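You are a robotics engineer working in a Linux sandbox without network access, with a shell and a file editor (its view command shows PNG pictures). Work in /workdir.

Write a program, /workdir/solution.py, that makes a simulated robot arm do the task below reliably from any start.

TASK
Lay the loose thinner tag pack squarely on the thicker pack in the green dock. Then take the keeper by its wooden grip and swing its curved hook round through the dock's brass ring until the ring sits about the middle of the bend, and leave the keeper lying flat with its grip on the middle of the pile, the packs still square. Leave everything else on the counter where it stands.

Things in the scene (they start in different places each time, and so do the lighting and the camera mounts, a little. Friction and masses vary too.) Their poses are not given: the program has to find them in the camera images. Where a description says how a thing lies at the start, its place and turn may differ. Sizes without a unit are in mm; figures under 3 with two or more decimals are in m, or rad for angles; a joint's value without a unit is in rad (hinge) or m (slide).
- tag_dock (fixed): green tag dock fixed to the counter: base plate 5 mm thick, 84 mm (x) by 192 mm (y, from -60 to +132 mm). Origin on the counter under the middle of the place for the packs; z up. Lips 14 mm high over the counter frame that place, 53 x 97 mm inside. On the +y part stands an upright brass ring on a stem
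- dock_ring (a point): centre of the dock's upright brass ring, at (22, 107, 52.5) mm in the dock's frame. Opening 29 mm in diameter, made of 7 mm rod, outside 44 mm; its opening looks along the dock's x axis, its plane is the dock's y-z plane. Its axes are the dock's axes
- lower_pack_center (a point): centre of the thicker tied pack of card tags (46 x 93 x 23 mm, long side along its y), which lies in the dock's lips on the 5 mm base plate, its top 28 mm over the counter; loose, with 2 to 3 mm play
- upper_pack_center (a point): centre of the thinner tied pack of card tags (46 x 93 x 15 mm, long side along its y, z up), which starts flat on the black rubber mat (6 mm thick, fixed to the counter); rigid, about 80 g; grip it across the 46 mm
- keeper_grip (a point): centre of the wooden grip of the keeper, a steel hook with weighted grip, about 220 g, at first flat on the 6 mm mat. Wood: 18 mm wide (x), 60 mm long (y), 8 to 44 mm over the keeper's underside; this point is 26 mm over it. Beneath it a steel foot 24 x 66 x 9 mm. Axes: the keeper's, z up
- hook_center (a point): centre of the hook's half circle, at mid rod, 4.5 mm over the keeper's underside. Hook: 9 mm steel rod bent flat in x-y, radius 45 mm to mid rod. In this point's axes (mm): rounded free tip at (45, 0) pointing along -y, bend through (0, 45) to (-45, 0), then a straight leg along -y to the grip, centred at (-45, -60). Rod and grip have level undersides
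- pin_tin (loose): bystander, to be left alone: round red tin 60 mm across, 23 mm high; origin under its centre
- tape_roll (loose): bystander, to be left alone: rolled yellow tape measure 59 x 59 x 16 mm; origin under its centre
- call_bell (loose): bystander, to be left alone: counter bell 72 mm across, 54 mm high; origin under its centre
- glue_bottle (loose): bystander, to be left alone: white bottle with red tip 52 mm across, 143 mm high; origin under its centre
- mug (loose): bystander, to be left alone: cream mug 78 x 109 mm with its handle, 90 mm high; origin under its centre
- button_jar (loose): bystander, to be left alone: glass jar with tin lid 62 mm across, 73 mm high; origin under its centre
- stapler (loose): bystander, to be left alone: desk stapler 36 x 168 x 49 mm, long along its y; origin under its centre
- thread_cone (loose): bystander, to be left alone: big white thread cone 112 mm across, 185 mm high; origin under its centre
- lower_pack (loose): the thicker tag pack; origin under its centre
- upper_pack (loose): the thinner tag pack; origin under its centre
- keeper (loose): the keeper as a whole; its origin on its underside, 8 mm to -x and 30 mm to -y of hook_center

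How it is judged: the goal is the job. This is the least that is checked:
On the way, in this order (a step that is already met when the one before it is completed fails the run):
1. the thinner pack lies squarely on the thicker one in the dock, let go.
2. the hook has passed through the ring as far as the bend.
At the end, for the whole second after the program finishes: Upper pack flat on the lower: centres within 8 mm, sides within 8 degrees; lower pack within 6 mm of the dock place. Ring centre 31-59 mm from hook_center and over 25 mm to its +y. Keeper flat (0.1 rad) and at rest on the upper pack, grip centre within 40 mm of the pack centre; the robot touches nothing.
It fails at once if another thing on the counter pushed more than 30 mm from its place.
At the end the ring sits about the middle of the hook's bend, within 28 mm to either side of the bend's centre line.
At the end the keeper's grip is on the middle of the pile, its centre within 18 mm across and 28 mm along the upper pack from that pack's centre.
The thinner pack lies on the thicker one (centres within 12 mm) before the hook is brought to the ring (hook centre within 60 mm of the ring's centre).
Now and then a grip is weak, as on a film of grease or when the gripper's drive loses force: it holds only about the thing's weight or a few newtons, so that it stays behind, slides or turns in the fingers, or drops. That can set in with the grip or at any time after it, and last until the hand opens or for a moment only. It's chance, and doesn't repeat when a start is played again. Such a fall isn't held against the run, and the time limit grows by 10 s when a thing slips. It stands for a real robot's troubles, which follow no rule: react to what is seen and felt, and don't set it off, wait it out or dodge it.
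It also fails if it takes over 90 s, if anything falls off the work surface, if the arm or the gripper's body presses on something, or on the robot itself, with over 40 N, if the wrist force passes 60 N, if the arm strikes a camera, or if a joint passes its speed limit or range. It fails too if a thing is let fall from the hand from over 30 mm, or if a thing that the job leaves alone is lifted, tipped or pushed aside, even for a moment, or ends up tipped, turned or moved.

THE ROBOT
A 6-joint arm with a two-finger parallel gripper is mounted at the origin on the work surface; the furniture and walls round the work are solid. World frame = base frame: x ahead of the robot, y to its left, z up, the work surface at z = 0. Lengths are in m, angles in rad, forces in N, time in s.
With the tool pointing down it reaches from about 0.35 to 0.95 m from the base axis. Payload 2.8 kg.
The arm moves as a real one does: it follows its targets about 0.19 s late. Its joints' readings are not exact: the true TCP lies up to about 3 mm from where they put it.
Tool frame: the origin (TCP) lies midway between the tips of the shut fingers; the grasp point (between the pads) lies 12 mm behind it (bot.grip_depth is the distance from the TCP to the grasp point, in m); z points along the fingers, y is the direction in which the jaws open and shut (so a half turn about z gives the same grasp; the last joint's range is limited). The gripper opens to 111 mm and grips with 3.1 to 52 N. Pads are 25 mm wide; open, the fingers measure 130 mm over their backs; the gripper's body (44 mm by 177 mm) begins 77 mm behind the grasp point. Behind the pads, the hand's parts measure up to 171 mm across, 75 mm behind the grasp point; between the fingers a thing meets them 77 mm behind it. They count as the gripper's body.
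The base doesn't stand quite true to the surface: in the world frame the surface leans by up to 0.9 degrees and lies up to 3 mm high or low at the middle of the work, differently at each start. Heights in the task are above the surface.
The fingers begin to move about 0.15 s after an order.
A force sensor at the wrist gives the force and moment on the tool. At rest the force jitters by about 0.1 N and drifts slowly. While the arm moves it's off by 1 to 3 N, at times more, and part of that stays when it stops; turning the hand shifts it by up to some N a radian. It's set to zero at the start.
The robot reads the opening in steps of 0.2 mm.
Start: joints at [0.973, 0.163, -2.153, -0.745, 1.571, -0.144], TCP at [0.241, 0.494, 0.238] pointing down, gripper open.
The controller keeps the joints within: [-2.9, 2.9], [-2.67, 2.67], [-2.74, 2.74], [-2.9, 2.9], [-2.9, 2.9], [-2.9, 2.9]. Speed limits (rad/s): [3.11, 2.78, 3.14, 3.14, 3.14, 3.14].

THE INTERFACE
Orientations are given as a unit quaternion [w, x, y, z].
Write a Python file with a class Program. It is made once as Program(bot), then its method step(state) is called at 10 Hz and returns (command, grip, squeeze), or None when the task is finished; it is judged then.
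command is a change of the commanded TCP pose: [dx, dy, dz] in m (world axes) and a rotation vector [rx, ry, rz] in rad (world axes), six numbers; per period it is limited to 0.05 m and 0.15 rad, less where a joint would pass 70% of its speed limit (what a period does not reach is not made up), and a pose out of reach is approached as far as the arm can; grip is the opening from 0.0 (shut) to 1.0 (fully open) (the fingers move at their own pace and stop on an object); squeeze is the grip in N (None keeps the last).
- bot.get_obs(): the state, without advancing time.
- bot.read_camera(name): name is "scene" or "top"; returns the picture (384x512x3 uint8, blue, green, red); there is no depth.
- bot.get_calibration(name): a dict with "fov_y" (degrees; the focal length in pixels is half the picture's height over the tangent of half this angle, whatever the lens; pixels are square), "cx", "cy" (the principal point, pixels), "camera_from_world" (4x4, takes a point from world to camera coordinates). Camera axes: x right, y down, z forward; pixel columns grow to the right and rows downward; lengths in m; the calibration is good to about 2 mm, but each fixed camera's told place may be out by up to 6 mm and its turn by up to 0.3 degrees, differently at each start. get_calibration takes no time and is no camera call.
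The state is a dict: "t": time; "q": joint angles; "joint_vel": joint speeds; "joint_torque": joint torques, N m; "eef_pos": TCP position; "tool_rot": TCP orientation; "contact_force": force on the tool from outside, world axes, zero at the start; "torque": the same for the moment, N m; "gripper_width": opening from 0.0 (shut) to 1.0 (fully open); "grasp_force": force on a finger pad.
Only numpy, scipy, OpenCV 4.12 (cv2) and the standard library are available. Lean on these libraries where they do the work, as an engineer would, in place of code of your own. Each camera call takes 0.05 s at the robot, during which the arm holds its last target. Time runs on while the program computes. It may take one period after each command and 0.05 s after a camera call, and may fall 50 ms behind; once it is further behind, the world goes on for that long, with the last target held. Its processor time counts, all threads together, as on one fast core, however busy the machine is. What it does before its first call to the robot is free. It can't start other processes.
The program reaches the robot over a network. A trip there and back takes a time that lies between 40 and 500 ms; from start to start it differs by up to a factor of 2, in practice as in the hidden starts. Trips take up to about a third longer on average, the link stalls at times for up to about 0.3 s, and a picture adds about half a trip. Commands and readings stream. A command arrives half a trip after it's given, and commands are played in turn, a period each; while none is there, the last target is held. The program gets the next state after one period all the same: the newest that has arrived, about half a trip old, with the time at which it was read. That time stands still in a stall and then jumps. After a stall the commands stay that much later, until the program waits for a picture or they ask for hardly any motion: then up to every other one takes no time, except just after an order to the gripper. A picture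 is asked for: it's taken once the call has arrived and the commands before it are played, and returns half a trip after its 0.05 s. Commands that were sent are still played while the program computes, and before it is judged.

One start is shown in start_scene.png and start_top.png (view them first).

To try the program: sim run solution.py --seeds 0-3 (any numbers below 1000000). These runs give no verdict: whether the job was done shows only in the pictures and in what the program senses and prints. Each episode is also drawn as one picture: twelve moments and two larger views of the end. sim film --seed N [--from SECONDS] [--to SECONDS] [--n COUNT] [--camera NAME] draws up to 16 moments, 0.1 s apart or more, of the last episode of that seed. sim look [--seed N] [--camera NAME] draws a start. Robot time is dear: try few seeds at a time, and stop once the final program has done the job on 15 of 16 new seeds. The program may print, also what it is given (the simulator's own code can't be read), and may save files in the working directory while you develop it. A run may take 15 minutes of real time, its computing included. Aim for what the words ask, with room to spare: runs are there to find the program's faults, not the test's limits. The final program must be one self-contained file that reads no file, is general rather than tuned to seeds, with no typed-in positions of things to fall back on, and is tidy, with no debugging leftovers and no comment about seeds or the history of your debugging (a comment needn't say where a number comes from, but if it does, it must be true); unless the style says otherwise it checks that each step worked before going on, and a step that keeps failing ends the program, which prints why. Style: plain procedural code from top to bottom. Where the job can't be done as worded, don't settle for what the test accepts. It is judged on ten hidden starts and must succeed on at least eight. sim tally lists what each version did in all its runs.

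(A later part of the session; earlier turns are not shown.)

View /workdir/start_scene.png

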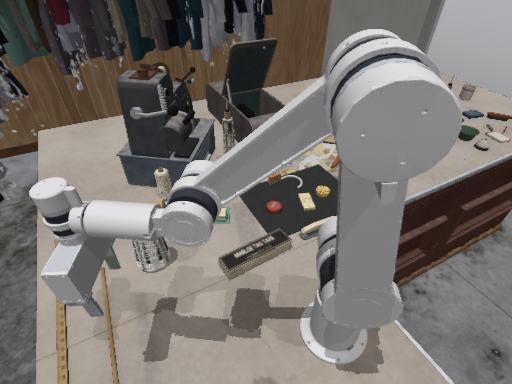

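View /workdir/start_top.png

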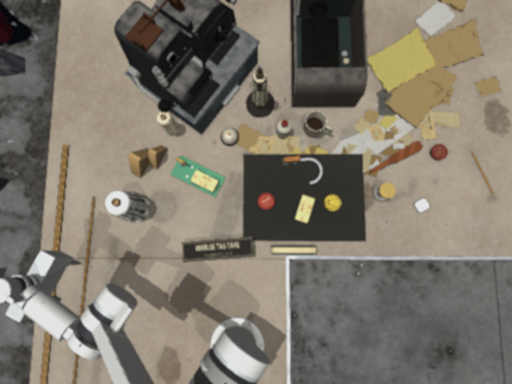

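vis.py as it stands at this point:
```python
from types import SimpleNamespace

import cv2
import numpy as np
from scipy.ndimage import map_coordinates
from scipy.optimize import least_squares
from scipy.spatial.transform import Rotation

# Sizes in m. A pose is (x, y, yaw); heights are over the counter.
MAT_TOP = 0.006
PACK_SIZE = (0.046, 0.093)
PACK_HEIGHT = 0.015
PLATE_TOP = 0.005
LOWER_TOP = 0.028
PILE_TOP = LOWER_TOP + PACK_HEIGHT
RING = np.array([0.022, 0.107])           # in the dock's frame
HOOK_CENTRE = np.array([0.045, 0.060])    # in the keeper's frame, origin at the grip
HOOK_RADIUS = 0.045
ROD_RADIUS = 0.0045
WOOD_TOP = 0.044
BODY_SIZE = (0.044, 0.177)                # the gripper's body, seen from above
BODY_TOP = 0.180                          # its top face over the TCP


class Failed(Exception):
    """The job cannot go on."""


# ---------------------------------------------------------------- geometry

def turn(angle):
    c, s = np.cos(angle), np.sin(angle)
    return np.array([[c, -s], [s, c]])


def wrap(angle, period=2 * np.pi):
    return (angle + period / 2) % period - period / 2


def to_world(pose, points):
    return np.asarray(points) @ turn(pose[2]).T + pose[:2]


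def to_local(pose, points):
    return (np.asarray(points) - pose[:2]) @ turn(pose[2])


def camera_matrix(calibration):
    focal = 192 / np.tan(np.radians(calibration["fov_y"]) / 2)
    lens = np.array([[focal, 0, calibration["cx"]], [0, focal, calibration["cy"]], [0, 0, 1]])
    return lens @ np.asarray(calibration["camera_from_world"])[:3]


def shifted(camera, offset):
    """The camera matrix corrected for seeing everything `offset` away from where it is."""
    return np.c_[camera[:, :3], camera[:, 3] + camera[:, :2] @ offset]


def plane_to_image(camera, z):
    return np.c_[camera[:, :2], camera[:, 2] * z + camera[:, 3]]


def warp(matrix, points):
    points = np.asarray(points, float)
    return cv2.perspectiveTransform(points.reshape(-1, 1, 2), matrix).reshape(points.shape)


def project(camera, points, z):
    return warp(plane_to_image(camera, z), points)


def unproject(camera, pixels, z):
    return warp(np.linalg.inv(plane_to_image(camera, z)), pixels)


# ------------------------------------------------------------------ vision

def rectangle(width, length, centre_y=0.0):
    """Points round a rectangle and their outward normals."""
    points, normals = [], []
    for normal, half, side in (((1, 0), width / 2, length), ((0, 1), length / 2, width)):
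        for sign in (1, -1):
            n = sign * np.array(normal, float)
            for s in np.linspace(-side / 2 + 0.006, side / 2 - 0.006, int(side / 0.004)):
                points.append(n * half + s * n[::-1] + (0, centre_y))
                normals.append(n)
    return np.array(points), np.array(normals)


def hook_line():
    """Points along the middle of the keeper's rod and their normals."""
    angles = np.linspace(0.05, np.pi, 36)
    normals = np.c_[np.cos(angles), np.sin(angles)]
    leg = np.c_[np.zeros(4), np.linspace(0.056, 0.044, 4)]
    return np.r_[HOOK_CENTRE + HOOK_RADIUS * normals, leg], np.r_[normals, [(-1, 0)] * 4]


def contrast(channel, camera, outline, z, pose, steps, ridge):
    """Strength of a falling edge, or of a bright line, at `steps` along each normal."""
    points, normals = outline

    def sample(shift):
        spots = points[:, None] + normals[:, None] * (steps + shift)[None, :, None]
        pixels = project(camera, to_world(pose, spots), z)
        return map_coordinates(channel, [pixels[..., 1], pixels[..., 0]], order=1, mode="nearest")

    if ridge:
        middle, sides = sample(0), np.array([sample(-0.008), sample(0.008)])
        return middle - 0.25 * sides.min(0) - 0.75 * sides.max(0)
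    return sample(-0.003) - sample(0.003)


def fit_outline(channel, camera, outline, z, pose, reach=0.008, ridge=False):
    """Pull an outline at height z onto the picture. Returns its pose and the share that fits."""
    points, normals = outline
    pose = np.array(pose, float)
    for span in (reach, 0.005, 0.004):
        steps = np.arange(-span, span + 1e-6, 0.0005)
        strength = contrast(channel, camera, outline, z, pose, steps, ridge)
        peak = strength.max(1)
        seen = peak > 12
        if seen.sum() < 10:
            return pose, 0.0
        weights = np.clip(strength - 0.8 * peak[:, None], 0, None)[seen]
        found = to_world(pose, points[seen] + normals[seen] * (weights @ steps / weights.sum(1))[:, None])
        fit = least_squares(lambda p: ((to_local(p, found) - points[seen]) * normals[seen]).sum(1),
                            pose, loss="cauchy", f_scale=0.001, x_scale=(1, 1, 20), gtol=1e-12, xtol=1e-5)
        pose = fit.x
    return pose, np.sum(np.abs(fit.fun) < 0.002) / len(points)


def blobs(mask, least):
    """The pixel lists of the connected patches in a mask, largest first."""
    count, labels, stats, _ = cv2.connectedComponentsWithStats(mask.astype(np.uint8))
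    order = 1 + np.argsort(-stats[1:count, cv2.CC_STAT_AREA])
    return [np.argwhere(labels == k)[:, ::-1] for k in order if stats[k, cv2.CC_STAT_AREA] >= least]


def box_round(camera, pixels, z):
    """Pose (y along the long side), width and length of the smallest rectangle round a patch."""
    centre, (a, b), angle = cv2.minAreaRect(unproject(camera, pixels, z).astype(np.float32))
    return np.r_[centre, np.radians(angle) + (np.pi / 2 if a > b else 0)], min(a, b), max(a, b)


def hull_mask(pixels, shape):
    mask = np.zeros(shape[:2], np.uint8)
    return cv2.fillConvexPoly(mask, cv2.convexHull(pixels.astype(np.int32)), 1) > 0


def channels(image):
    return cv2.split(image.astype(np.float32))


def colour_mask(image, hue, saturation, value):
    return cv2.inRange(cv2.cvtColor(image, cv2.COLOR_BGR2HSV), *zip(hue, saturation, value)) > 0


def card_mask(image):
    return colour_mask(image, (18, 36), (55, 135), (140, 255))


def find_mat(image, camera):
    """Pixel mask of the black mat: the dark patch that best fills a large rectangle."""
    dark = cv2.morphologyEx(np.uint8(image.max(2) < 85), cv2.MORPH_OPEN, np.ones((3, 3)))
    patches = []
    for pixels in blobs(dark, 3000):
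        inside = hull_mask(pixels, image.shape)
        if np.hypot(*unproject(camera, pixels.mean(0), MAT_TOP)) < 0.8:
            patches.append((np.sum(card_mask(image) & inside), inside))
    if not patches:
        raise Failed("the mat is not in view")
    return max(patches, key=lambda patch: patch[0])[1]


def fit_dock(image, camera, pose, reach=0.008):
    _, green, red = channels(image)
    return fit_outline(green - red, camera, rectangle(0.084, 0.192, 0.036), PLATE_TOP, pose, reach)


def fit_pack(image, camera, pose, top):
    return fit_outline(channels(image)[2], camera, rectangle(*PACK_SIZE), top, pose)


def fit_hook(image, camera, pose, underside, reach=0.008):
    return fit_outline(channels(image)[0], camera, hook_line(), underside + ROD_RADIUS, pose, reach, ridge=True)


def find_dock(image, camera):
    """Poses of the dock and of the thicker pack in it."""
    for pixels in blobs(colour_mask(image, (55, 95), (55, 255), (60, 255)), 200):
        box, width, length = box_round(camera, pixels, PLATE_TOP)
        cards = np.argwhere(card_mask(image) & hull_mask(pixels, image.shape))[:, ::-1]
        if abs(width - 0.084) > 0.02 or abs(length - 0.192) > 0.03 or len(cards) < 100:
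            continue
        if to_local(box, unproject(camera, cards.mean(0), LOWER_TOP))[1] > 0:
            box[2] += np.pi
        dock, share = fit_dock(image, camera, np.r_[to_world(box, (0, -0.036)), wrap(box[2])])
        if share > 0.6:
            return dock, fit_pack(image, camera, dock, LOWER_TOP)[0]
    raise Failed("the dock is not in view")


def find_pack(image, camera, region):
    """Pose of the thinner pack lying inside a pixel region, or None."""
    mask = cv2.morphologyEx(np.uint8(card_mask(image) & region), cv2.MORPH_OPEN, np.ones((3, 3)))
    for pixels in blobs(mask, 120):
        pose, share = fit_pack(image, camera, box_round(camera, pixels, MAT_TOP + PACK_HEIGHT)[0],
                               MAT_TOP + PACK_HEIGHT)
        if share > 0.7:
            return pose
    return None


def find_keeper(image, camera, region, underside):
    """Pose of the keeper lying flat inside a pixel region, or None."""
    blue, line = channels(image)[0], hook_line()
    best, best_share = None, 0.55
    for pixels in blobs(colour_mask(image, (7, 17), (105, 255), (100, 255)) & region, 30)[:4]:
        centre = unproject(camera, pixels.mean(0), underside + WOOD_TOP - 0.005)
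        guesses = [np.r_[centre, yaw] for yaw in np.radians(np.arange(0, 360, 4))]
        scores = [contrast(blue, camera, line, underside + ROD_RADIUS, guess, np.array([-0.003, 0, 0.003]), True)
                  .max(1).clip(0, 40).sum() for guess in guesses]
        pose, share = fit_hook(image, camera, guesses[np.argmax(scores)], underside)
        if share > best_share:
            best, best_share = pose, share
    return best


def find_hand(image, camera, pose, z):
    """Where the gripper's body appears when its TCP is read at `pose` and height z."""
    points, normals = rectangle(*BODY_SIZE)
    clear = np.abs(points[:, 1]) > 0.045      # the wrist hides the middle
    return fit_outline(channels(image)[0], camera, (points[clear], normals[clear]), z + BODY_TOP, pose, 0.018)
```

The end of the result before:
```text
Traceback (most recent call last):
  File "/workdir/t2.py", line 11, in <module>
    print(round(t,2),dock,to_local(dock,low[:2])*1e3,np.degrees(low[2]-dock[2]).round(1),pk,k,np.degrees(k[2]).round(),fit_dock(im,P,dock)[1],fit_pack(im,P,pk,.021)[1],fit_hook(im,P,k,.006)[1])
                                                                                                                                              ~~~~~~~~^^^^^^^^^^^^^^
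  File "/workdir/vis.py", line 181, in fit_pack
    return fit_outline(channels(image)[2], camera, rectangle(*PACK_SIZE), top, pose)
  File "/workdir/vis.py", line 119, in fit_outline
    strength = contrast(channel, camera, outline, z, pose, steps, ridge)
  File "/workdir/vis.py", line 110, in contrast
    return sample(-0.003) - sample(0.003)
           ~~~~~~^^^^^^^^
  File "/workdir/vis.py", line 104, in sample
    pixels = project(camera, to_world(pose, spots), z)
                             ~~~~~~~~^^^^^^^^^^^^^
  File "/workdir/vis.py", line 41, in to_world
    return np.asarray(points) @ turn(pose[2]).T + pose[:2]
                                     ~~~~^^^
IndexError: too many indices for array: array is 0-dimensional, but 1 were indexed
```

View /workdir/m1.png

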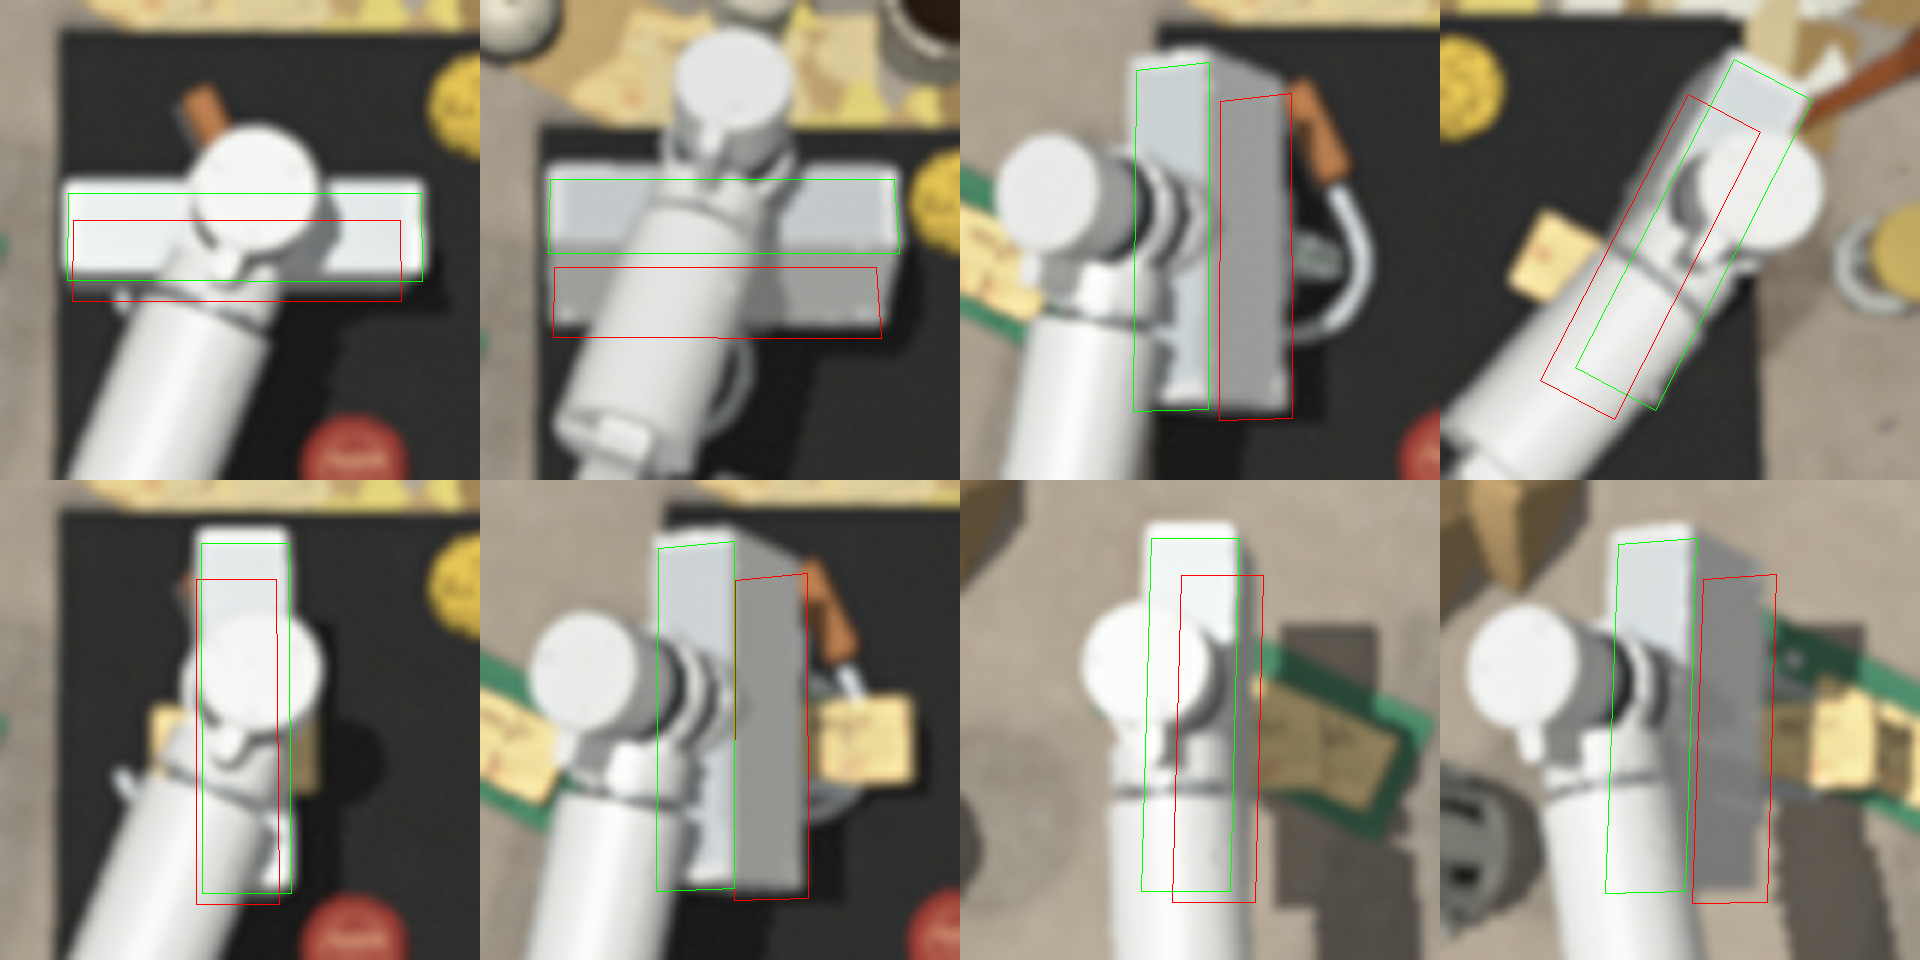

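```bash
cd /workdir; cat > t3.py <<'E'
import pickle,glob,time
from vis import *
np.set_printoptions(precision=1,suppress=True,linewidth=200)
fs=sorted(glob.glob('d/p*.pkl'),key=lambda f:int(f[3:].split('_')[0]))
def res(ch,P,o,z,p):
    steps=np.arange(-.005,.0051,.00025); S=contrast(ch,P,o,z,p,steps,False)
    w=np.clip(S-.8*S.max(1)[:,None],0,None); r=w@steps/(w.sum(1)+1e-9)
    return np.array([1e3*np.median(r[o[1]@n>.5]) for n in ((1,0),(-1,0),(0,1),(0,-1))])
for f in fs:
    d=pickle.load(open(f,'rb')); P=camera_matrix(d['ct']); im=d['top'][0]; b,g,r=channels(im)
    mat=find_mat(im,P); dock,low=find_dock(im,P)
    B=blobs(cv2.morphologyEx(np.uint8(card_mask(im) & mat), cv2.MORPH_OPEN, np.ones((3, 3))),50)
    p,s=fit_pack(im,P,box_round(P,B[0],.021)[0],.021)
    print([len(x) for x in B],round(s,2),res(r,P,rectangle(*PACK_SIZE),.021,p),res(r,P,rectangle(*PACK_SIZE),.028,low),res(g-r,P,rectangle(.084,.192,.036),.005,dock))
E
python3 t3.py
```

```text
[359, 71] 0.56 [0.5 3.1 0.4 2.1] [2.8 0.4 1.  1.3] [-1.6 -0.4 -1.1 -0.4]
[376] 0.5 [0.3 4.  3.1 0.4] [3.3 0.4 2.6 0.5] [-1.6 -0.8 -0.6 -0.4]
[368] 0.5 [0.4 3.5 3.  0.5] [0.5 3.3 1.1 0.9] [-0.8 -0.7 -1.  -0.7]
[364] 0.5 [0.3 3.9 3.2 0.4] [3.6 0.4 0.4 3.3] [-1.9 -0.7 -0.5 -0.3]
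[365] 0.51 [3.5 0.4 2.8 0.5] [2.5 0.5 0.9 1.3] [-0.9 -1.  -0.7 -1.8]
[360] 0.65 [2.  2.3 0.8 1.3] [0.5 2.3 0.9 0.9] [-0.8 -1.3 -0.8 -0.5]
[334, 216] 0.66 [0.4 2.8 1.9 0.6] [1.  1.  0.2 0.3] [-0.8 -0.7 -0.3 -0.2]
[364] 0.5 [3.6 0.3 0.4 3.1] [3.1 0.3 0.9 0.9] [-1.2 -0.7 -1.3 -0.5]
[364] 0.5 [3.7 0.4 2.5 0.6] [3.1 0.6 0.7 1.6] [-1.7 -0.6 -2.2 -0.4]
[365, 101] 0.66 [3.7 0.4 0.8 0.9] [0.5 2.7 2.5 0.5] [-1.3 -0.9 -0.7 -0.4]
[367] 0.5 [0.4 3.5 2.8 1.7] [3.2 0.4 0.6 2.7] [-0.9 -1.1 -0.9 -0.4]
[362] 0.51 [0.4 3.4 2.7 0.6] [2.7 0.5 1.7 0.6] [-0.5 -2.1 -2.3 -0.5]
```

```bash
cd /workdir; python3 - <<'E'
s=open('vis.py').read()
s=s.replace('''    pose = np.array(pose, float)
    for span''','''    pose = np.array(pose, float)
    swell = 0.0                               # blur makes bright things look a little larger
    for span''')
s=s.replace("steps = np.arange(-span, span + 1e-6, 0.0005)","steps = swell + np.arange(-span, span + 1e-6, 0.0005)")
s=s.replace('''        fit = least_squares(lambda p: ((to_local(p, found) - points[seen]) * normals[seen]).sum(1),
                            pose, loss="cauchy", f_scale=0.001, x_scale=(1, 1, 20), gtol=1e-12, xtol=1e-5)
        pose = fit.x
    return pose, np.sum(np.abs(fit.fun) < 0.002) / len(points)''','''
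        def misses(p):
            along_normals = ((to_local(p, found) - points[seen]) * normals[seen]).sum(1)
            return 1000 * (along_normals - (0 if ridge else np.clip(p[3], -0.003, 0.003)))

        fit = least_squares(misses, np.r_[pose, swell], loss="soft_l1" if span == reach else "cauchy",
                            x_scale=(1, 1, 20, 1), ftol=1e-4)
        pose, swell = fit.x[:3], np.clip(fit.x[3], -0.003, 0.003)
    return pose, np.sum(np.abs(fit.fun) < 2) / len(points)''')
open('vis.py','w').write(s)
E
python3 t3.py; python3 t2.py
```

View /workdir/m1.png

```text
[359, 71] 1.0 [1.9 2.  1.3 1.4] [1.6 1.6 1.1 1.2] [-1.1 -1.  -0.7 -0.8]
[376] 0.99 [2.6 2.5 1.1 2.4] [2.  2.  1.6 1.6] [-1.2 -1.2 -0.5 -0.5]
[368] 1.0 [2.1 2.1 1.6 2.2] [2.  2.1 1.1 1. ] [-0.7 -0.7 -0.9 -0.9]
[364] 1.0 [2.5 2.5 2.1 1.9] [2.2 2.1 1.9 1.9] [-1.2 -1.3 -0.5 -0.3]
[365] 0.9 [1.9 2.2 0.7 2.5] [1.5 1.5 1.1 1.1] [-0.9 -0.9 -1.2 -1.3]
[360] 0.84 [ 1.8  2.3 -0.4  2.5] [1.4 1.4 0.9 0.9] [-1.1 -1.  -0.7 -0.8]
[334, 216] 1.0 [1.7 1.6 1.2 1.2] [1.  1.  0.2 0.4] [-0.8 -0.7 -0.1 -0.3]
[364] 1.0 [2.1 2.2 2.3 1.4] [1.8 1.7 0.9 0.9] [-1.1 -1.1 -0.7 -0.8]
[364] 0.84 [2.3 2.4 0.5 2.5] [1.8 1.8 1.1 1.1] [-1.2 -1.2 -1.3 -1.3]
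[365, 101] 0.84 [ 2.4  2.4  1.8 -0.2] [1.5 1.6 1.5 1.5] [-1.1 -1.1 -0.4 -0.6]
[367] 0.96 [2.3 1.9 2.3 2. ] [2.  1.8 1.7 1.7] [-1.1 -1.1 -0.7 -0.7]
[362] 1.0 [2.  2.1 1.8 1.6] [1.6 1.6 1.3 1.2] [-1.3 -1.3 -1.4 -1.5]
0.08 [0.5359 0.204  0.5274] [-6.2897 -0.9177] 0.1 [ 0.5897 -0.1541  1.6388] [ 0.4859 -0.2084  3.9604] 227.0 0.9130434782608695 0.8382352941176471 1.0
0.09 [ 0.541   0.0843 -0.4393] [-5.3542  0.2818] 0.3 [ 0.5134 -0.3589  2.6368] [ 0.6098 -0.1131  2.0088] 115.0 0.9782608695652174 0.9852941176470589 1.0
0.09 [0.5276 0.0895 0.3777] [-7.077  -0.2022] 0.1 [ 0.4799 -0.3348  0.4837] [ 0.5833 -0.0983  2.028 ] 116.0 0.9782608695652174 1.0 1.0
0.09 [ 0.5117  0.0879 -0.3703] [-5.7973 -0.1421] -0.4 [ 0.4903 -0.3309  2.7903] [ 0.5991 -0.0965  2.5626] 147.0 0.9855072463768116 1.0 1.0
0.09 [ 0.4678  0.1779 -0.4845] [-5.174   0.1647] -0.4 [ 0.579  -0.2051  1.3735] [ 0.4593 -0.2965  3.7788] 217.0 1.0 0.8970588235294118 1.0
0.1 [ 0.5189  0.1665 -0.2252] [-6.5969 -0.5771] -0.4 [ 0.4145 -0.3908  3.0096] [ 0.5489 -0.1341  2.2357] 128.0 0.9782608695652174 1.0 1.0
0.09 [0.5715 0.0888 0.0782] [-4.7372  0.4604] 0.2 [ 0.4368 -0.2492  2.3736] [ 0.5461 -0.0699  3.4877] 200.0 0.9782608695652174 0.6911764705882353 1.0
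0.1 [0.5673 0.189  0.6686] [-4.8331 -0.412 ] -0.3 [ 0.4968 -0.3068  1.0183] [ 0.4381 -0.0917  4.6175] 265.0 0.9202898550724637 1.0 1.0
0.1 [0.4738 0.1891 0.3601] [-5.2753  0.9266] 0.6 [ 0.5033 -0.3465  2.373 ] [ 0.459  -0.0519  4.6016] 264.0 0.9710144927536232 0.8382352941176471 1.0
0.09 [0.5042 0.1395 0.0087] [-6.8337 -0.1262] 0.5 [ 0.4965 -0.2102  3.1263] [ 0.4563 -0.3071  4.0525] 232.0 0.9782608695652174 0.8382352941176471 1.0
0.09 [ 0.5599  0.0983 -0.5459] [-5.6639 -0.9072] 0.5 [ 0.5437 -0.1442  2.0272] [ 0.5276 -0.2721  2.0342] 117.0 0.9782608695652174 1.0 1.0
0.09 [ 0.4487  0.1397 -0.311 ] [-6.6884  1.1757] -0.6 [ 0.5024 -0.1552  1.2854] [ 0.6437 -0.2642  2.7399] 157.0 0.9855072463768116 0.9264705882352942 1.0
[ 0.5202 -0.1197  0.0001] [ 5.2752  0.6516 -0.6616] 1.0
[ 0.5137 -0.358   1.0725] [  3.5666   1.2772 -20.0412] 0.46774193548387094
[ 0.5204 -0.1197  1.5707] [ 4.7445  1.0654 -7.7704] 0.6935483870967742
[0.5202 0.1203 1.5707] [5.4259 2.8721 7.5142] 0.5
0 [((1, 0), np.float64(1.02)), ((-1, 0), np.float64(1.98)), ((0, 1), np.float64(2.02)), ((0, -1), np.float64(1.28))]
1 [((1, 0), np.float64(2.3)), ((-1, 0), np.float64(0.32)), ((0, 1), np.float64(1.97)), ((0, -1), np.float64(-0.38))]
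2 [((1, 0), np.float64(3.31)), ((-1, 0), np.float64(-0.27)), ((0, 1), np.float64(2.04)), ((0, -1), np.float64(3.07))]
4 [((1, 0), np.float64(1.91)), ((-1, 0), np.float64(2.18)), ((0, 1), np.float64(2.03)), ((0, -1), np.float64(4.29))]
5 [((1, 0), np.float64(2.82)), ((-1, 0), np.float64(-0.23)), ((0, 1), np.float64(2.13)), ((0, -1), np.float64(3.48))]
```

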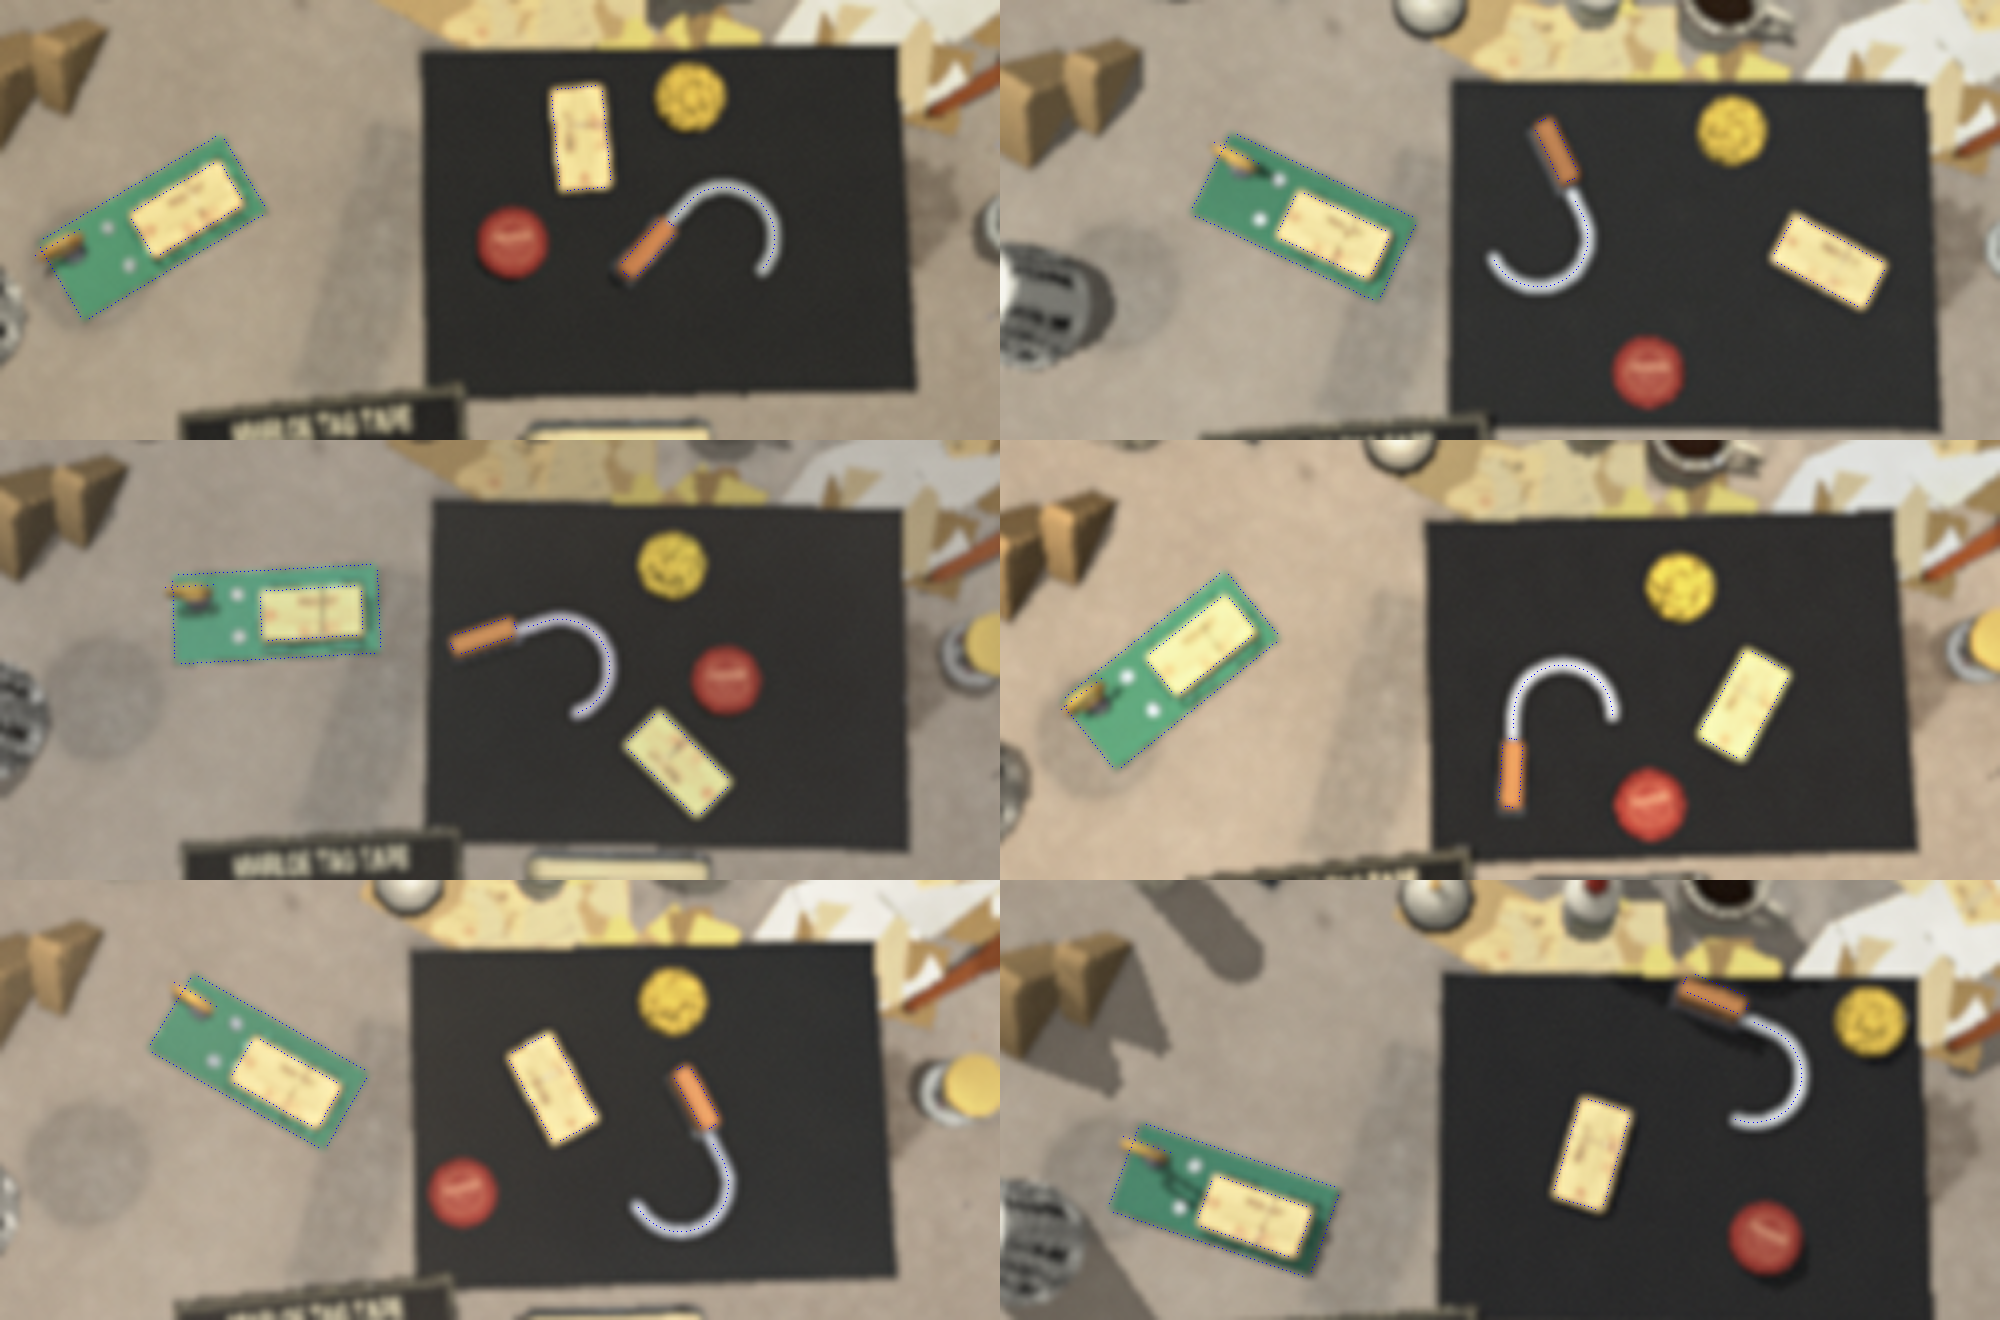

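```bash
cd /workdir; cat > t4.py <<'E'
import pickle,glob,time
from vis import *
np.set_printoptions(precision=1,suppress=True,linewidth=200)
fs=sorted(glob.glob('d/p*.pkl'),key=lambda f:int(f[3:].split('_')[0]))
T=[];A=[]
for f in fs:
    d=pickle.load(open(f,'rb')); P=camera_matrix(d['ct']); im=d['top'][0]; b,g,r=channels(im)
    dock,low=find_dock(im,P); mat=find_mat(im,P); k=find_keeper(im,P,mat,MAT_TOP)
    steps=np.arange(-.015,.01,.00025)
    o=(np.c_[[.022]*7,np.linspace(.095,.119,7)],np.array([[1.,0]]*7))
    S=contrast(r-b,P,o,.069,dock,steps,True).mean(0)
    w,s=fit_outline(r-g,P,rectangle(.018,.06),.046,k)
    hc=to_world(k,HOOK_CENTRE); v=hc-w[:2]
    print('ring x %.1f'%(22+1e3*steps[S.argmax()]),'low',to_local(dock,low[:2])*1e3,'wood',to_local(k,w[:2])*1e3,np.degrees([w[2]-k[2],wrap(np.arctan2(v[1],v[0])-np.arctan2(60,45)-w[2])]),round(s,2),round(np.hypot(*v)*1e3,1))
    u,vv=np.meshgrid(np.arange(-.07,.07,.0004),np.arange(.16,-.08,-.0004))
    m=project(P,to_world(dock,np.dstack([u,vv])),.012).astype('f4'); A.append(cv2.remap(im,m[...,0],m[...,1],cv2.INTER_CUBIC))
M=np.mean(A,0).astype('u1'); M[:,175]=0;M[400]=0
cv2.imwrite('m1.png',M)
E
python3 t4.py
```

View /workdir/m1.png

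```text
ring x 15.3 low [-6.3 -0.9] wood [-0.8 -0.5] [-0.2 -0.1] 1.0 75.9
ring x 15.8 low [-5.4  0.3] wood [-0.6  0.6] [-0.  -0.6] 1.0 74.9
ring x 13.3 low [-7.1 -0.2] wood [ 1.1 -1. ] [ 1.4 -0.3] 1.0 75.1
ring x 15.8 low [-5.8 -0.1] wood [-0.4 -0.4] [ 0.6 -0.6] 0.87 75.6
ring x 17.0 low [-5.2  0.2] wood [-0.1 -1.1] [ 0.8 -0.4] 1.0 75.9
ring x 15.8 low [-6.6 -0.6] wood [-1.5  1.5] [-1.4 -0.2] 1.0 74.7
ring x 14.8 low [-4.7  0.5] wood [ 0.  -0.7] [0.3 0.1] 1.0 75.6
ring x 15.8 low [-4.8 -0.4] wood [ 1.7 -1.9] [1.8 0.1] 1.0 75.6
ring x 14.8 low [-5.3  0.9] wood [ 1.1 -2. ] [ 2.2 -0.6] 1.0 75.9
ring x 14.5 low [-6.8 -0.1] wood [-1.7  1.1] [-2.4  0.8] 1.0 75.1
ring x 16.5 low [-5.7 -0.9] wood [-0.6  0.2] [-1.   0.5] 1.0 75.2
ring x 15.8 low [-6.7  1.2] wood [ 3.4 -1.3] [ 4.  -1.2] 1.0 74.1
```

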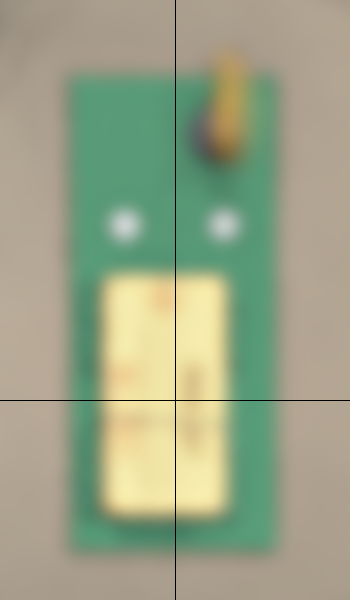

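```bash
cd /workdir; python3 - <<'E'
s=open('vis.py').read()
s=s.replace("PLATE_TOP = 0.005\n","PLATE_SIZE = (0.084, 0.192)\nPLATE_CENTRE = np.array([0.006, 0.036])   # in the dock's frame\nPLATE_TOP = 0.005\n")
s=s.replace("WOOD_TOP = 0.044\n","WOOD_SIZE = (0.018, 0.060)\nWOOD_TOP = 0.044\n")
s=s.replace("BODY_TOP = 0.180 ","BODY_TOP = 0.183 ")
s=s.replace("def rectangle(width, length, centre_y=0.0):","def rectangle(width, length, centre=(0, 0)):").replace("+ (0, centre_y))","+ centre)")
s=s.replace("rectangle(0.084, 0.192, 0.036)","rectangle(*PLATE_SIZE, PLATE_CENTRE)").replace("to_world(box, (0, -0.036))","to_world(box, -PLATE_CENTRE)")
s=s.replace("abs(width - 0.084) > 0.02 or abs(length - 0.192) > 0.03","abs(width - PLATE_SIZE[0]) > 0.02 or abs(length - PLATE_SIZE[1]) > 0.03")
s=s.replace('''    blue, line = channels(image)[0], hook_line()
''','''    blue, green, red = channels(image)
    line = hook_line()
''')
s=s.replace('''        pose, share = fit_hook(image, camera, guesses[np.argmax(scores)], underside)
        if share > best_share:
            best, best_share = pose, share
''','''        hook, share = fit_hook(image, camera, guesses[np.argmax(scores)], underside)
        if share > best_share:
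            wood, _ = fit_outline(red - green, camera, rectangle(*WOOD_SIZE), underside + WOOD_TOP - 0.004,
                                  np.r_[centre, hook[2]])
            span = to_world(hook, HOOK_CENTRE) - wood[:2]
            yaw = np.arctan2(*span[::-1]) - np.arctan2(*HOOK_CENTRE[::-1])
            best, best_share = np.r_[wood[:2] + (span - turn(yaw) @ HOOK_CENTRE) / 2, yaw], share
''')
open('vis.py','w').write(s)
E
cat > rob.py <<'E'


# ------------------------------------------------------------------ motion
# These are generators: each yield is one command, and arm.state is fresh after it.

def send(arm, pos, yaw):
    command = np.r_[pos - arm.pos, 0, 0, yaw - arm.yaw]
    arm.pos, arm.yaw = np.array(pos, float), yaw
    yield command
    if arm.holding and finger_gap(arm) < arm.holding - 0.005:
        raise Retry("it slipped out of the fingers")


def finger_gap(arm):
    return arm.state["gripper_width"] * FULL_OPENING


def read_pose(state):
    x_axis = Rotation.from_quat(state["tool_rot"], scalar_first=True).apply([1, 0, 0])
    return np.r_[state["eef_pos"][:2], np.arctan2(x_axis[1], x_axis[0])]


def wait(arm, periods):
    for _ in range(periods):
        yield from send(arm, arm.pos, arm.yaw)


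def progress(periods):
    """Fractions from 0 to 1 at an even pace of 1 / periods at most, with a soft start and stop."""
    pace = np.convolve(np.ones(max(1, int(np.ceil(periods)))), [1, 2, 2, 1])
    return np.cumsum(pace) / pace.sum()


def move(arm, xy=None, z=None, yaw=None, speed=0.3):
    start, start_yaw = arm.pos, arm.yaw
    way = np.r_[start[:2] if xy is None else xy, start[2] if z is None else z] - start
    swing = 0 if yaw is None else yaw - start_yaw
    for f in progress(max(np.linalg.norm(way) / speed, abs(swing) / TURN_SPEED) / PERIOD):
        yield from send(arm, start + f * way, start_yaw + f * swing)


def settle(arm, tolerance=0.002):
    """Wait until the arm is read at rest on its target."""
    for _ in range(30):
        if (np.linalg.norm(arm.state["eef_pos"] - arm.pos) < tolerance
                and abs(wrap(read_pose(arm.state)[2] - arm.yaw)) < 0.01
                and np.abs(arm.state["joint_vel"]).max() < 0.03):
            return
        yield from wait(arm, 1)
    if np.linalg.norm(arm.state["eef_pos"] - arm.pos) > 0.005:
        raise Failed("the arm does not reach its target")


def look(arm, name="top"):
    yield from wait(arm, 4)
    return arm.bot.read_camera(name)


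def touch_down(arm, lowest):
    """Lower until something pushes back, and return the height of the touch.

    The target never leads the read height by more than TOUCH_LEAD, which
    bounds the force however late the readings are.
    """
    yield from settle(arm, 0.003)
    free = arm.state["contact_force"][2]
    while arm.state["contact_force"][2] < free + TOUCH_FORCE:
        height = arm.state["eef_pos"][2]
        if height < lowest:
            raise Retry("nothing was felt underneath")
        z = np.clip(height - TOUCH_LEAD, arm.pos[2] - 0.0007, arm.pos[2])
        yield from send(arm, np.r_[arm.pos[:2], z], arm.yaw)
    height = arm.state["eef_pos"][2]
    yield from send(arm, np.r_[arm.pos[:2], height], arm.yaw)
    return height


def grasp(arm, width, squeeze):
    arm.opening, arm.squeeze = 0.0, squeeze
    for _ in range(25):
        before = finger_gap(arm), arm.state["t"]
        yield from wait(arm, 1)
        if arm.state["t"] > before[1] and abs(finger_gap(arm) - before[0]) < 0.0005 \
                and finger_gap(arm) < width + 0.004:
            break
    if abs(finger_gap(arm) - width) > 0.004:
        raise Retry(f"the fingers closed to {1000 * finger_gap(arm):.0f} mm instead of {1000 * width:.0f} mm")
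    arm.holding = width


def release(arm):
    gap = arm.holding or finger_gap(arm)
    arm.holding, arm.opening = None, min(gap + 0.02, FULL_OPENING)
    for _ in range(20):
        yield from wait(arm, 1)
        if finger_gap(arm) > arm.opening - 0.008:
            return
    raise Failed("the fingers do not open")


def nearest_yaw(arm, xy, yaw, period):
    """Of yaw and its repeats, the one within the last joint's range that is nearest now, or None."""
    base = np.arctan2(xy[1], xy[0]) - np.arcsin(arm.side_offset / np.hypot(*xy))
    options = [y for y in yaw + period * np.arange(-4, 5) if abs(y - base) < WRIST_RANGE]
    return min(options, key=lambda y: abs(y - arm.yaw), default=None)


# ----------------------------------------------------------------- the job

def counter_height(cell, xy):
    """Height of the slightly leaning counter at xy, estimated from the touches so far."""
    if not cell.touches:
        return 0.0
    touches = np.array(cell.touches)
    spread = np.array([0.003, 0.008, 0.008])       # expected size of the offset and the two slopes
    rows = np.c_[np.ones(len(touches)), touches[:, :2] - cell.middle] * spread
    plane = np.linalg.solve(rows.T @ rows + 0.0007 ** 2 * np.eye(3), rows.T @ touches[:, 2]) * spread
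    return plane @ np.r_[1, xy - cell.middle]


def survey(arm):
    """Picture the counter, then correct the camera by looking at the robot's own hand."""
    camera = camera_matrix(arm.bot.get_calibration("top"))
    image = arm.bot.read_camera("top")
    mat = find_mat(image, camera)
    dock, _ = find_dock(image, camera)
    mat_centre = unproject(camera, np.argwhere(mat)[:, ::-1].mean(0), MAT_TOP)
    middle = mat_centre + (dock[:2] - mat_centre) / 3

    yield from move(arm, (middle + dock[:2]) / 2, yaw=-0.2, speed=0.4)
    yield from move(arm, middle, CLEAR_HEIGHT)
    for _ in range(TRIES):
        hand_image = yield from look(arm)
        state = arm.bot.get_obs()
        hand, share = find_hand(hand_image, camera, read_pose(state), state["eef_pos"][2])
        if share > 0.6:
            break
    else:
        raise Failed("the hand is not recognised in the top camera")
    print("hand", (hand - read_pose(state)) * 1000, share)
    camera = shifted(camera, hand[:2] - state["eef_pos"][:2])
    dock, lower = find_dock(image, camera)
    return SimpleNamespace(camera=camera, first_image=image, image=image, mat=mat, dock=dock, lower=lower,
                           middle=middle, touches=[])


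def lay_pack(arm, cell):
    pack = find_pack(cell.image, cell.camera, cell.mat)
    arm.opening = PACK_SIZE[0] + 0.02
    mat = counter_height(cell, pack[:2]) + MAT_TOP
    yield from move(arm, pack[:2], yaw=nearest_yaw(arm, pack[:2], pack[2] + np.pi / 2, np.pi))
    yield from move(arm, z=mat + 0.03)
    yield from move(arm, z=mat + 0.009, speed=0.06)
    mat = yield from touch_down(arm, mat - 0.012)
    cell.touches.append(np.r_[pack[:2], mat - MAT_TOP])
    yield from move(arm, z=mat + PACK_GRIP_HEIGHT)
    yield from settle(arm, 0.0015)
    grip_height = arm.state["eef_pos"][2] - mat
    yield from grasp(arm, PACK_SIZE[0], PACK_SQUEEZE)

    lower = cell.lower
    top = counter_height(cell, lower[:2]) + LOWER_TOP
    yield from move(arm, z=0.08)
    yield from move(arm, lower[:2], yaw=nearest_yaw(arm, lower[:2], lower[2] + np.pi / 2, np.pi))
    yield from move(arm, z=top + grip_height + 0.008, speed=0.08)
    touch = yield from touch_down(arm, top + grip_height - 0.012)
    cell.touches.append(np.r_[lower[:2], touch - grip_height - LOWER_TOP])
    yield from release(arm)
    yield from move(arm, z=CLEAR_HEIGHT)
    print("touches", cell.touches, grip_height, arm.state["t"])


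def keeper_on_the_way(dock, f):
    """The keeper's pose at fraction f of the swing: at 0 the tip is just short of the ring."""
    arc = -LEAD_IN + f * (LEAD_IN + HOOK_RADIUS * np.pi / 2)       # length of rod through the ring
    angle = max(arc, 0) / HOOK_RADIUS
    in_ring = HOOK_CENTRE + HOOK_RADIUS * np.array([np.cos(angle), np.sin(angle)]) + (0, min(arc, 0))
    yaw = dock[2] + np.interp(angle, (0, np.pi / 2), (np.pi / 2, FINAL_TURN))
    return np.r_[to_world(dock, RING) - turn(yaw) @ in_ring, yaw]


def hook_keeper(arm, cell):
    keeper = find_keeper(cell.image, cell.camera, cell.mat, MAT_TOP)
    for spot, hand_turn, width in KEEPER_GRASPS:
        yaw = nearest_yaw(arm, to_world(keeper, spot), keeper[2] + hand_turn, 2 * np.pi)
        if yaw is not None:
            break
    print("keeper", keeper, width, yaw)
    arm.opening = width + 0.022
    yield from move(arm, to_world(keeper, spot), yaw=yaw)
    cell.image = yield from look(arm)
    yield from move(arm, z=counter_height(cell, keeper[:2]) + MAT_TOP + KEEPER_GRIP_HEIGHT, speed=0.12)
    yield from settle(arm)
    grip_height = arm.state["eef_pos"][2] - counter_height(cell, keeper[:2]) - MAT_TOP
    yield from grasp(arm, width, KEEPER_SQUEEZE)

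    rest = counter_height(cell, cell.dock[:2]) + PILE_TOP + grip_height
    start = keeper_on_the_way(cell.dock, 0)
    yield from move(arm, z=rest + 0.045, speed=0.15)
    yield from move(arm, to_world(start, spot), yaw=start[2] + hand_turn)
    yield from look(arm, "scene")
    yield from move(arm, z=rest + SWING_LIFT, speed=0.08)
    yield from settle(arm)
    yield from look(arm, "scene")
    for f in progress(35):
        pose = keeper_on_the_way(cell.dock, f)
        yield from send(arm, np.r_[to_world(pose, spot), arm.pos[2]], pose[2] + hand_turn)
    touch = yield from touch_down(arm, rest - 0.01)
    print("rest", touch - rest)
    yield from release(arm)
    yield from move(arm, z=0.13)
    yield from move(arm, cell.middle)
    cell.image = yield from look(arm)
    yield from look(arm, "scene")
    keeper = find_keeper(cell.image, cell.camera, ~cell.mat, PILE_TOP)
    if keeper is not None:
        print("grip", to_local(cell.lower, keeper[:2]) * 1000, "ring", (to_local(keeper, to_world(cell.dock, RING)) - HOOK_CENTRE) * 1000)


def job(arm):
    try:
        cell = yield from survey(arm)
        yield from lay_pack(arm, cell)
        yield from hook_keeper(arm, cell)
    except (Failed, Retry) as reason:
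        print("Stopped:", reason)


class Program:
    def __init__(self, bot):
        state = bot.get_obs()
        x, y, yaw = read_pose(state)
        self.arm = SimpleNamespace(
            bot=bot, state=state, pos=np.array(state["eef_pos"], float), yaw=yaw,
            opening=FULL_OPENING, squeeze=PACK_SQUEEZE, holding=None,
            side_offset=y * np.cos(state["q"][0]) - x * np.sin(state["q"][0]))
        self.commands = job(self.arm)

    def step(self, state):
        self.arm.state = state
        command = next(self.commands, None)
        if command is None:
            return None
        return command, self.arm.opening / FULL_OPENING, self.arm.squeeze
E
python3 - <<'E'
s=open('vis.py').read()
s=s.replace('''

class Failed(Exception):
    """The job cannot go on."""
''','''
PERIOD = 0.1
FULL_OPENING = 0.111
TURN_SPEED = 1.3
WRIST_RANGE = 2.8
TOUCH_LEAD = 0.0028
TOUCH_FORCE = 3.5
CLEAR_HEIGHT = 0.09                       # fingertips pass over the ring and the keeper
PACK_GRIP_HEIGHT = 0.003                  # fingertips over the pack's underside
KEEPER_GRIP_HEIGHT = 0.017                # fingertips over the keeper's underside
PACK_SQUEEZE = 15
KEEPER_SQUEEZE = 35
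LEAD_IN = 0.022                           # hook tip to ring centre before the swing
SWING_LIFT = 0.006                        # keeper over the pile during the swing
FINAL_TURN = 0.2                          # keeper against dock with mid-bend in the ring and grip on mid-pile
TRIES = 3
# Spot on the keeper, hand yaw against keeper yaw, width: across the wood near the centre
# of mass, or end to end where the last joint cannot reach that.
KEEPER_GRASPS = (((0, 0.017), -np.pi / 2, WOOD_SIZE[0]), ((0, 0), 0, WOOD_SIZE[1]))


class Failed(Exception):
    """The job cannot go on."""


class Retry(Exception):
    """A step went wrong in a way that another try may mend."""
''')
open('solution.py','w').write(s+open('rob.py').read())
E
cat > dev.py <<'E'
import sys,pickle,numpy as np
sys.path.insert(0,'/workdir')
import solution as S
np.set_printoptions(precision=4,suppress=True,linewidth=200)
class Bot:
    def __init__(s,b): s.b=b; s.pics=[]; s.grip_depth=b.grip_depth
    def get_obs(s): return s.b.get_obs()
    def get_calibration(s,n): return s.b.get_calibration(n)
    def read_camera(s,n):
        im=s.b.read_camera(n); s.pics.append((n,im,s.b.get_obs())); return im
class Program:
    def __init__(s,bot): s.bot=Bot(bot); s.p=S.Program(s.bot); s.log=[]
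    def step(s,st):
        a=s.p.arm; r=None
        try:
            r=s.p.step(st); s.log.append(dict(st,cmd=a.pos.copy(),yaw=a.yaw,op=a.opening,hold=a.holding))
        finally:
            if r is None:
                ct=s.bot.get_calibration('top'); tag='%05d'%(abs(ct['camera_from_world'][0,3])*1e8%1e5); print('log',tag)
                pickle.dump((s.log,s.bot.pics,ct,s.bot.get_calibration('scene')),open(f'/workdir/d/r{tag}.pkl','wb'))
        return r
E
sim run dev.py --seeds 0-1
```

```text
seed 0: ran (35.76 s, 0.09 s of it while the program computed)
  peaks (forces smoothed over 0.04 s; joint_speed as a share of its limit): {'wrist_N': 32.73, 'joint_speed': 0.54}
  printed:
    hand [5.0523 1.3968 1.0519] 1.0
    touches [array([ 0.5084, -0.3603, -0.0002]), array([0.5312, 0.0855, 0.0041])] 0.002658397384705682 15.8667
    keeper [ 0.6045 -0.1152  1.9984] 0.018 0.42755663767369656
    rest -0.0013116150334207821
    grip [-1.2087 -1.3565] ring [-0.7342 41.1477]
    log 45570
seed 1: ran (39.66 s, 0.06 s of it while the program computed)
  peaks (forces smoothed over 0.04 s; joint_speed as a share of its limit): {'wrist_N': 39.54, 'joint_speed': 0.46}
  printed:
    hand [-3.0277  7.5927  3.1709] 1.0
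    touches [array([ 0.5928, -0.1617, -0.0012]), array([ 0.5339,  0.1924, -0.0059])] 0.002913998799533059 17.3667
    keeper [ 0.4892 -0.2154 -2.3277] 0.06 -2.327653139504109
    rest 0.0017834534247884448
    log 03160
seed 0 drawn, picture: /workdir/pics/film_15_0.png
seed 1 drawn, picture: /workdir/pics/film_15_1.png
2 run
```

View /workdir/pics/film_15_1.png

```bash
cd /workdir; cat > show.py <<'E'
import sys,pickle,cv2,numpy as np
from solution import *
rows=[]
for tag in sys.argv[1:]:
    log,pics,ct,cs=pickle.load(open(f'd/r{tag}.pkl','rb'))
    c={'top':camera_matrix(ct),'scene':camera_matrix(cs)}
    dock,_=find_dock(pics[0][1],c['top']); T=[]
    for n,im,st in pics[2:]:
        u=project(c[n],to_world(dock,(0,.04)),.04).round().astype(int)-40
        z=cv2.resize(im[u[1]:u[1]+80,u[0]:u[0]+80],None,fx=4,fy=4,interpolation=cv2.INTER_CUBIC)
        cv2.putText(z,f"{tag} {st['t']:.1f}",(3,14),0,.5,(255,255,255)); T.append(z)
    T=T[-6:]; rows.append(np.hstack(T+[0*T[0]]*(6-len(T))))
cv2.imwrite('m1.png',np.vstack(rows))
E
cat > tr.py <<'E'
import sys,pickle,numpy as np
np.set_printoptions(precision=1,suppress=True,linewidth=200,floatmode='fixed')
log=pickle.load(open(f'd/r{sys.argv[1]}.pkl','rb'))[0]
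for l in log:
    if float(sys.argv[2])<=l['t']<=float(sys.argv[3]): print('%.2f'%l['t'],l['cmd']*1e3,l['eef_pos']*1e3,'F',l['contact_force'],'M',l['torque']*100,'w %.1f g %.1f op %.0f'%(l['gripper_width']*111,l['grasp_force'],l['op']*1e3))
E
python3 show.py 45570 03160; python3 tr.py 03160 7 40
```

View /workdir/m1.png

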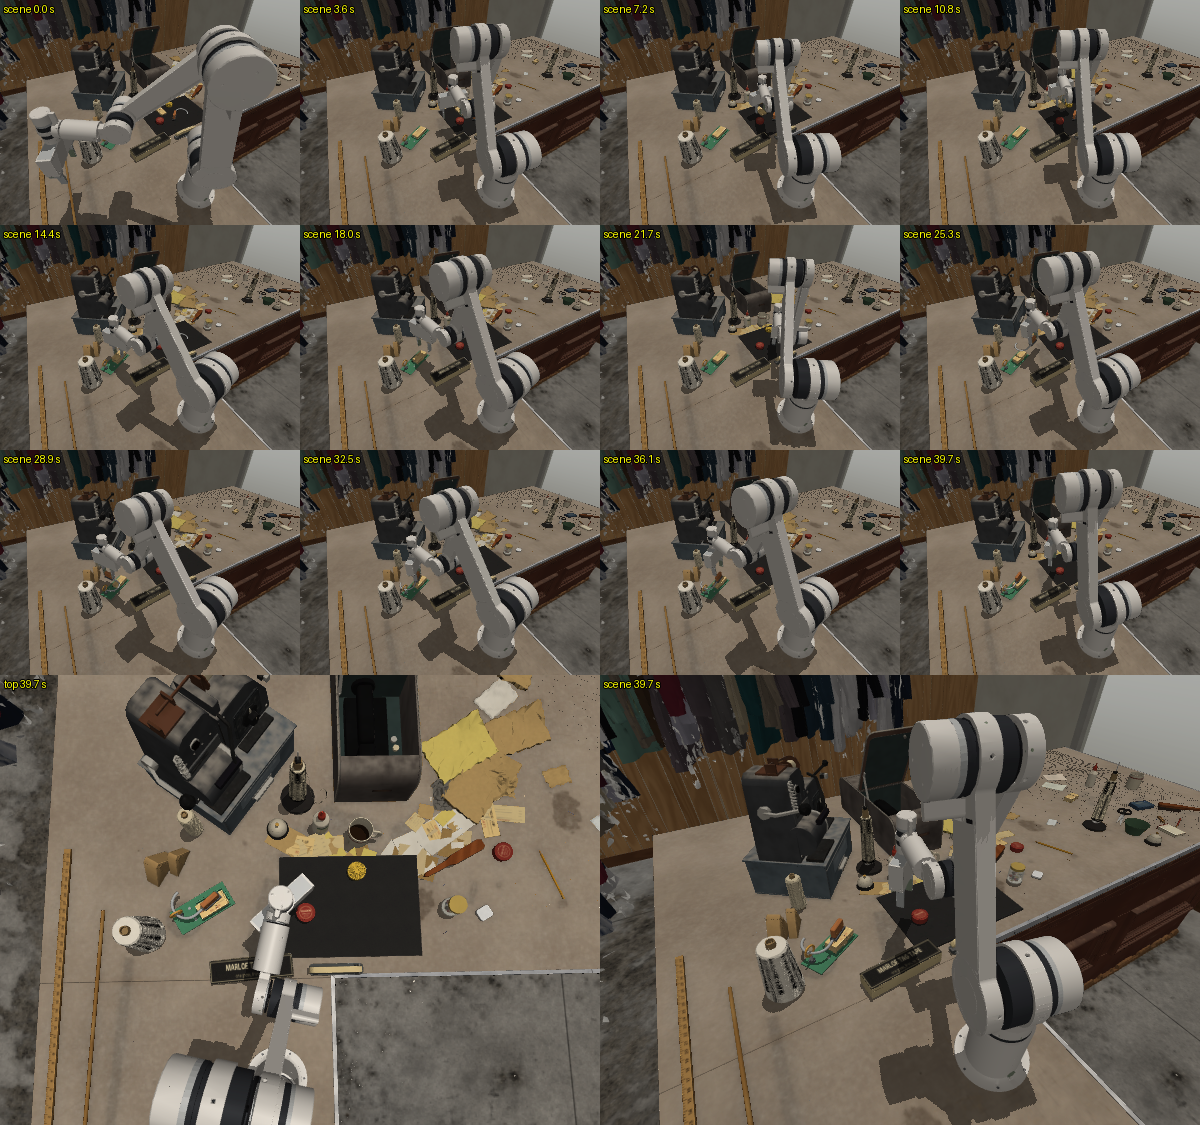

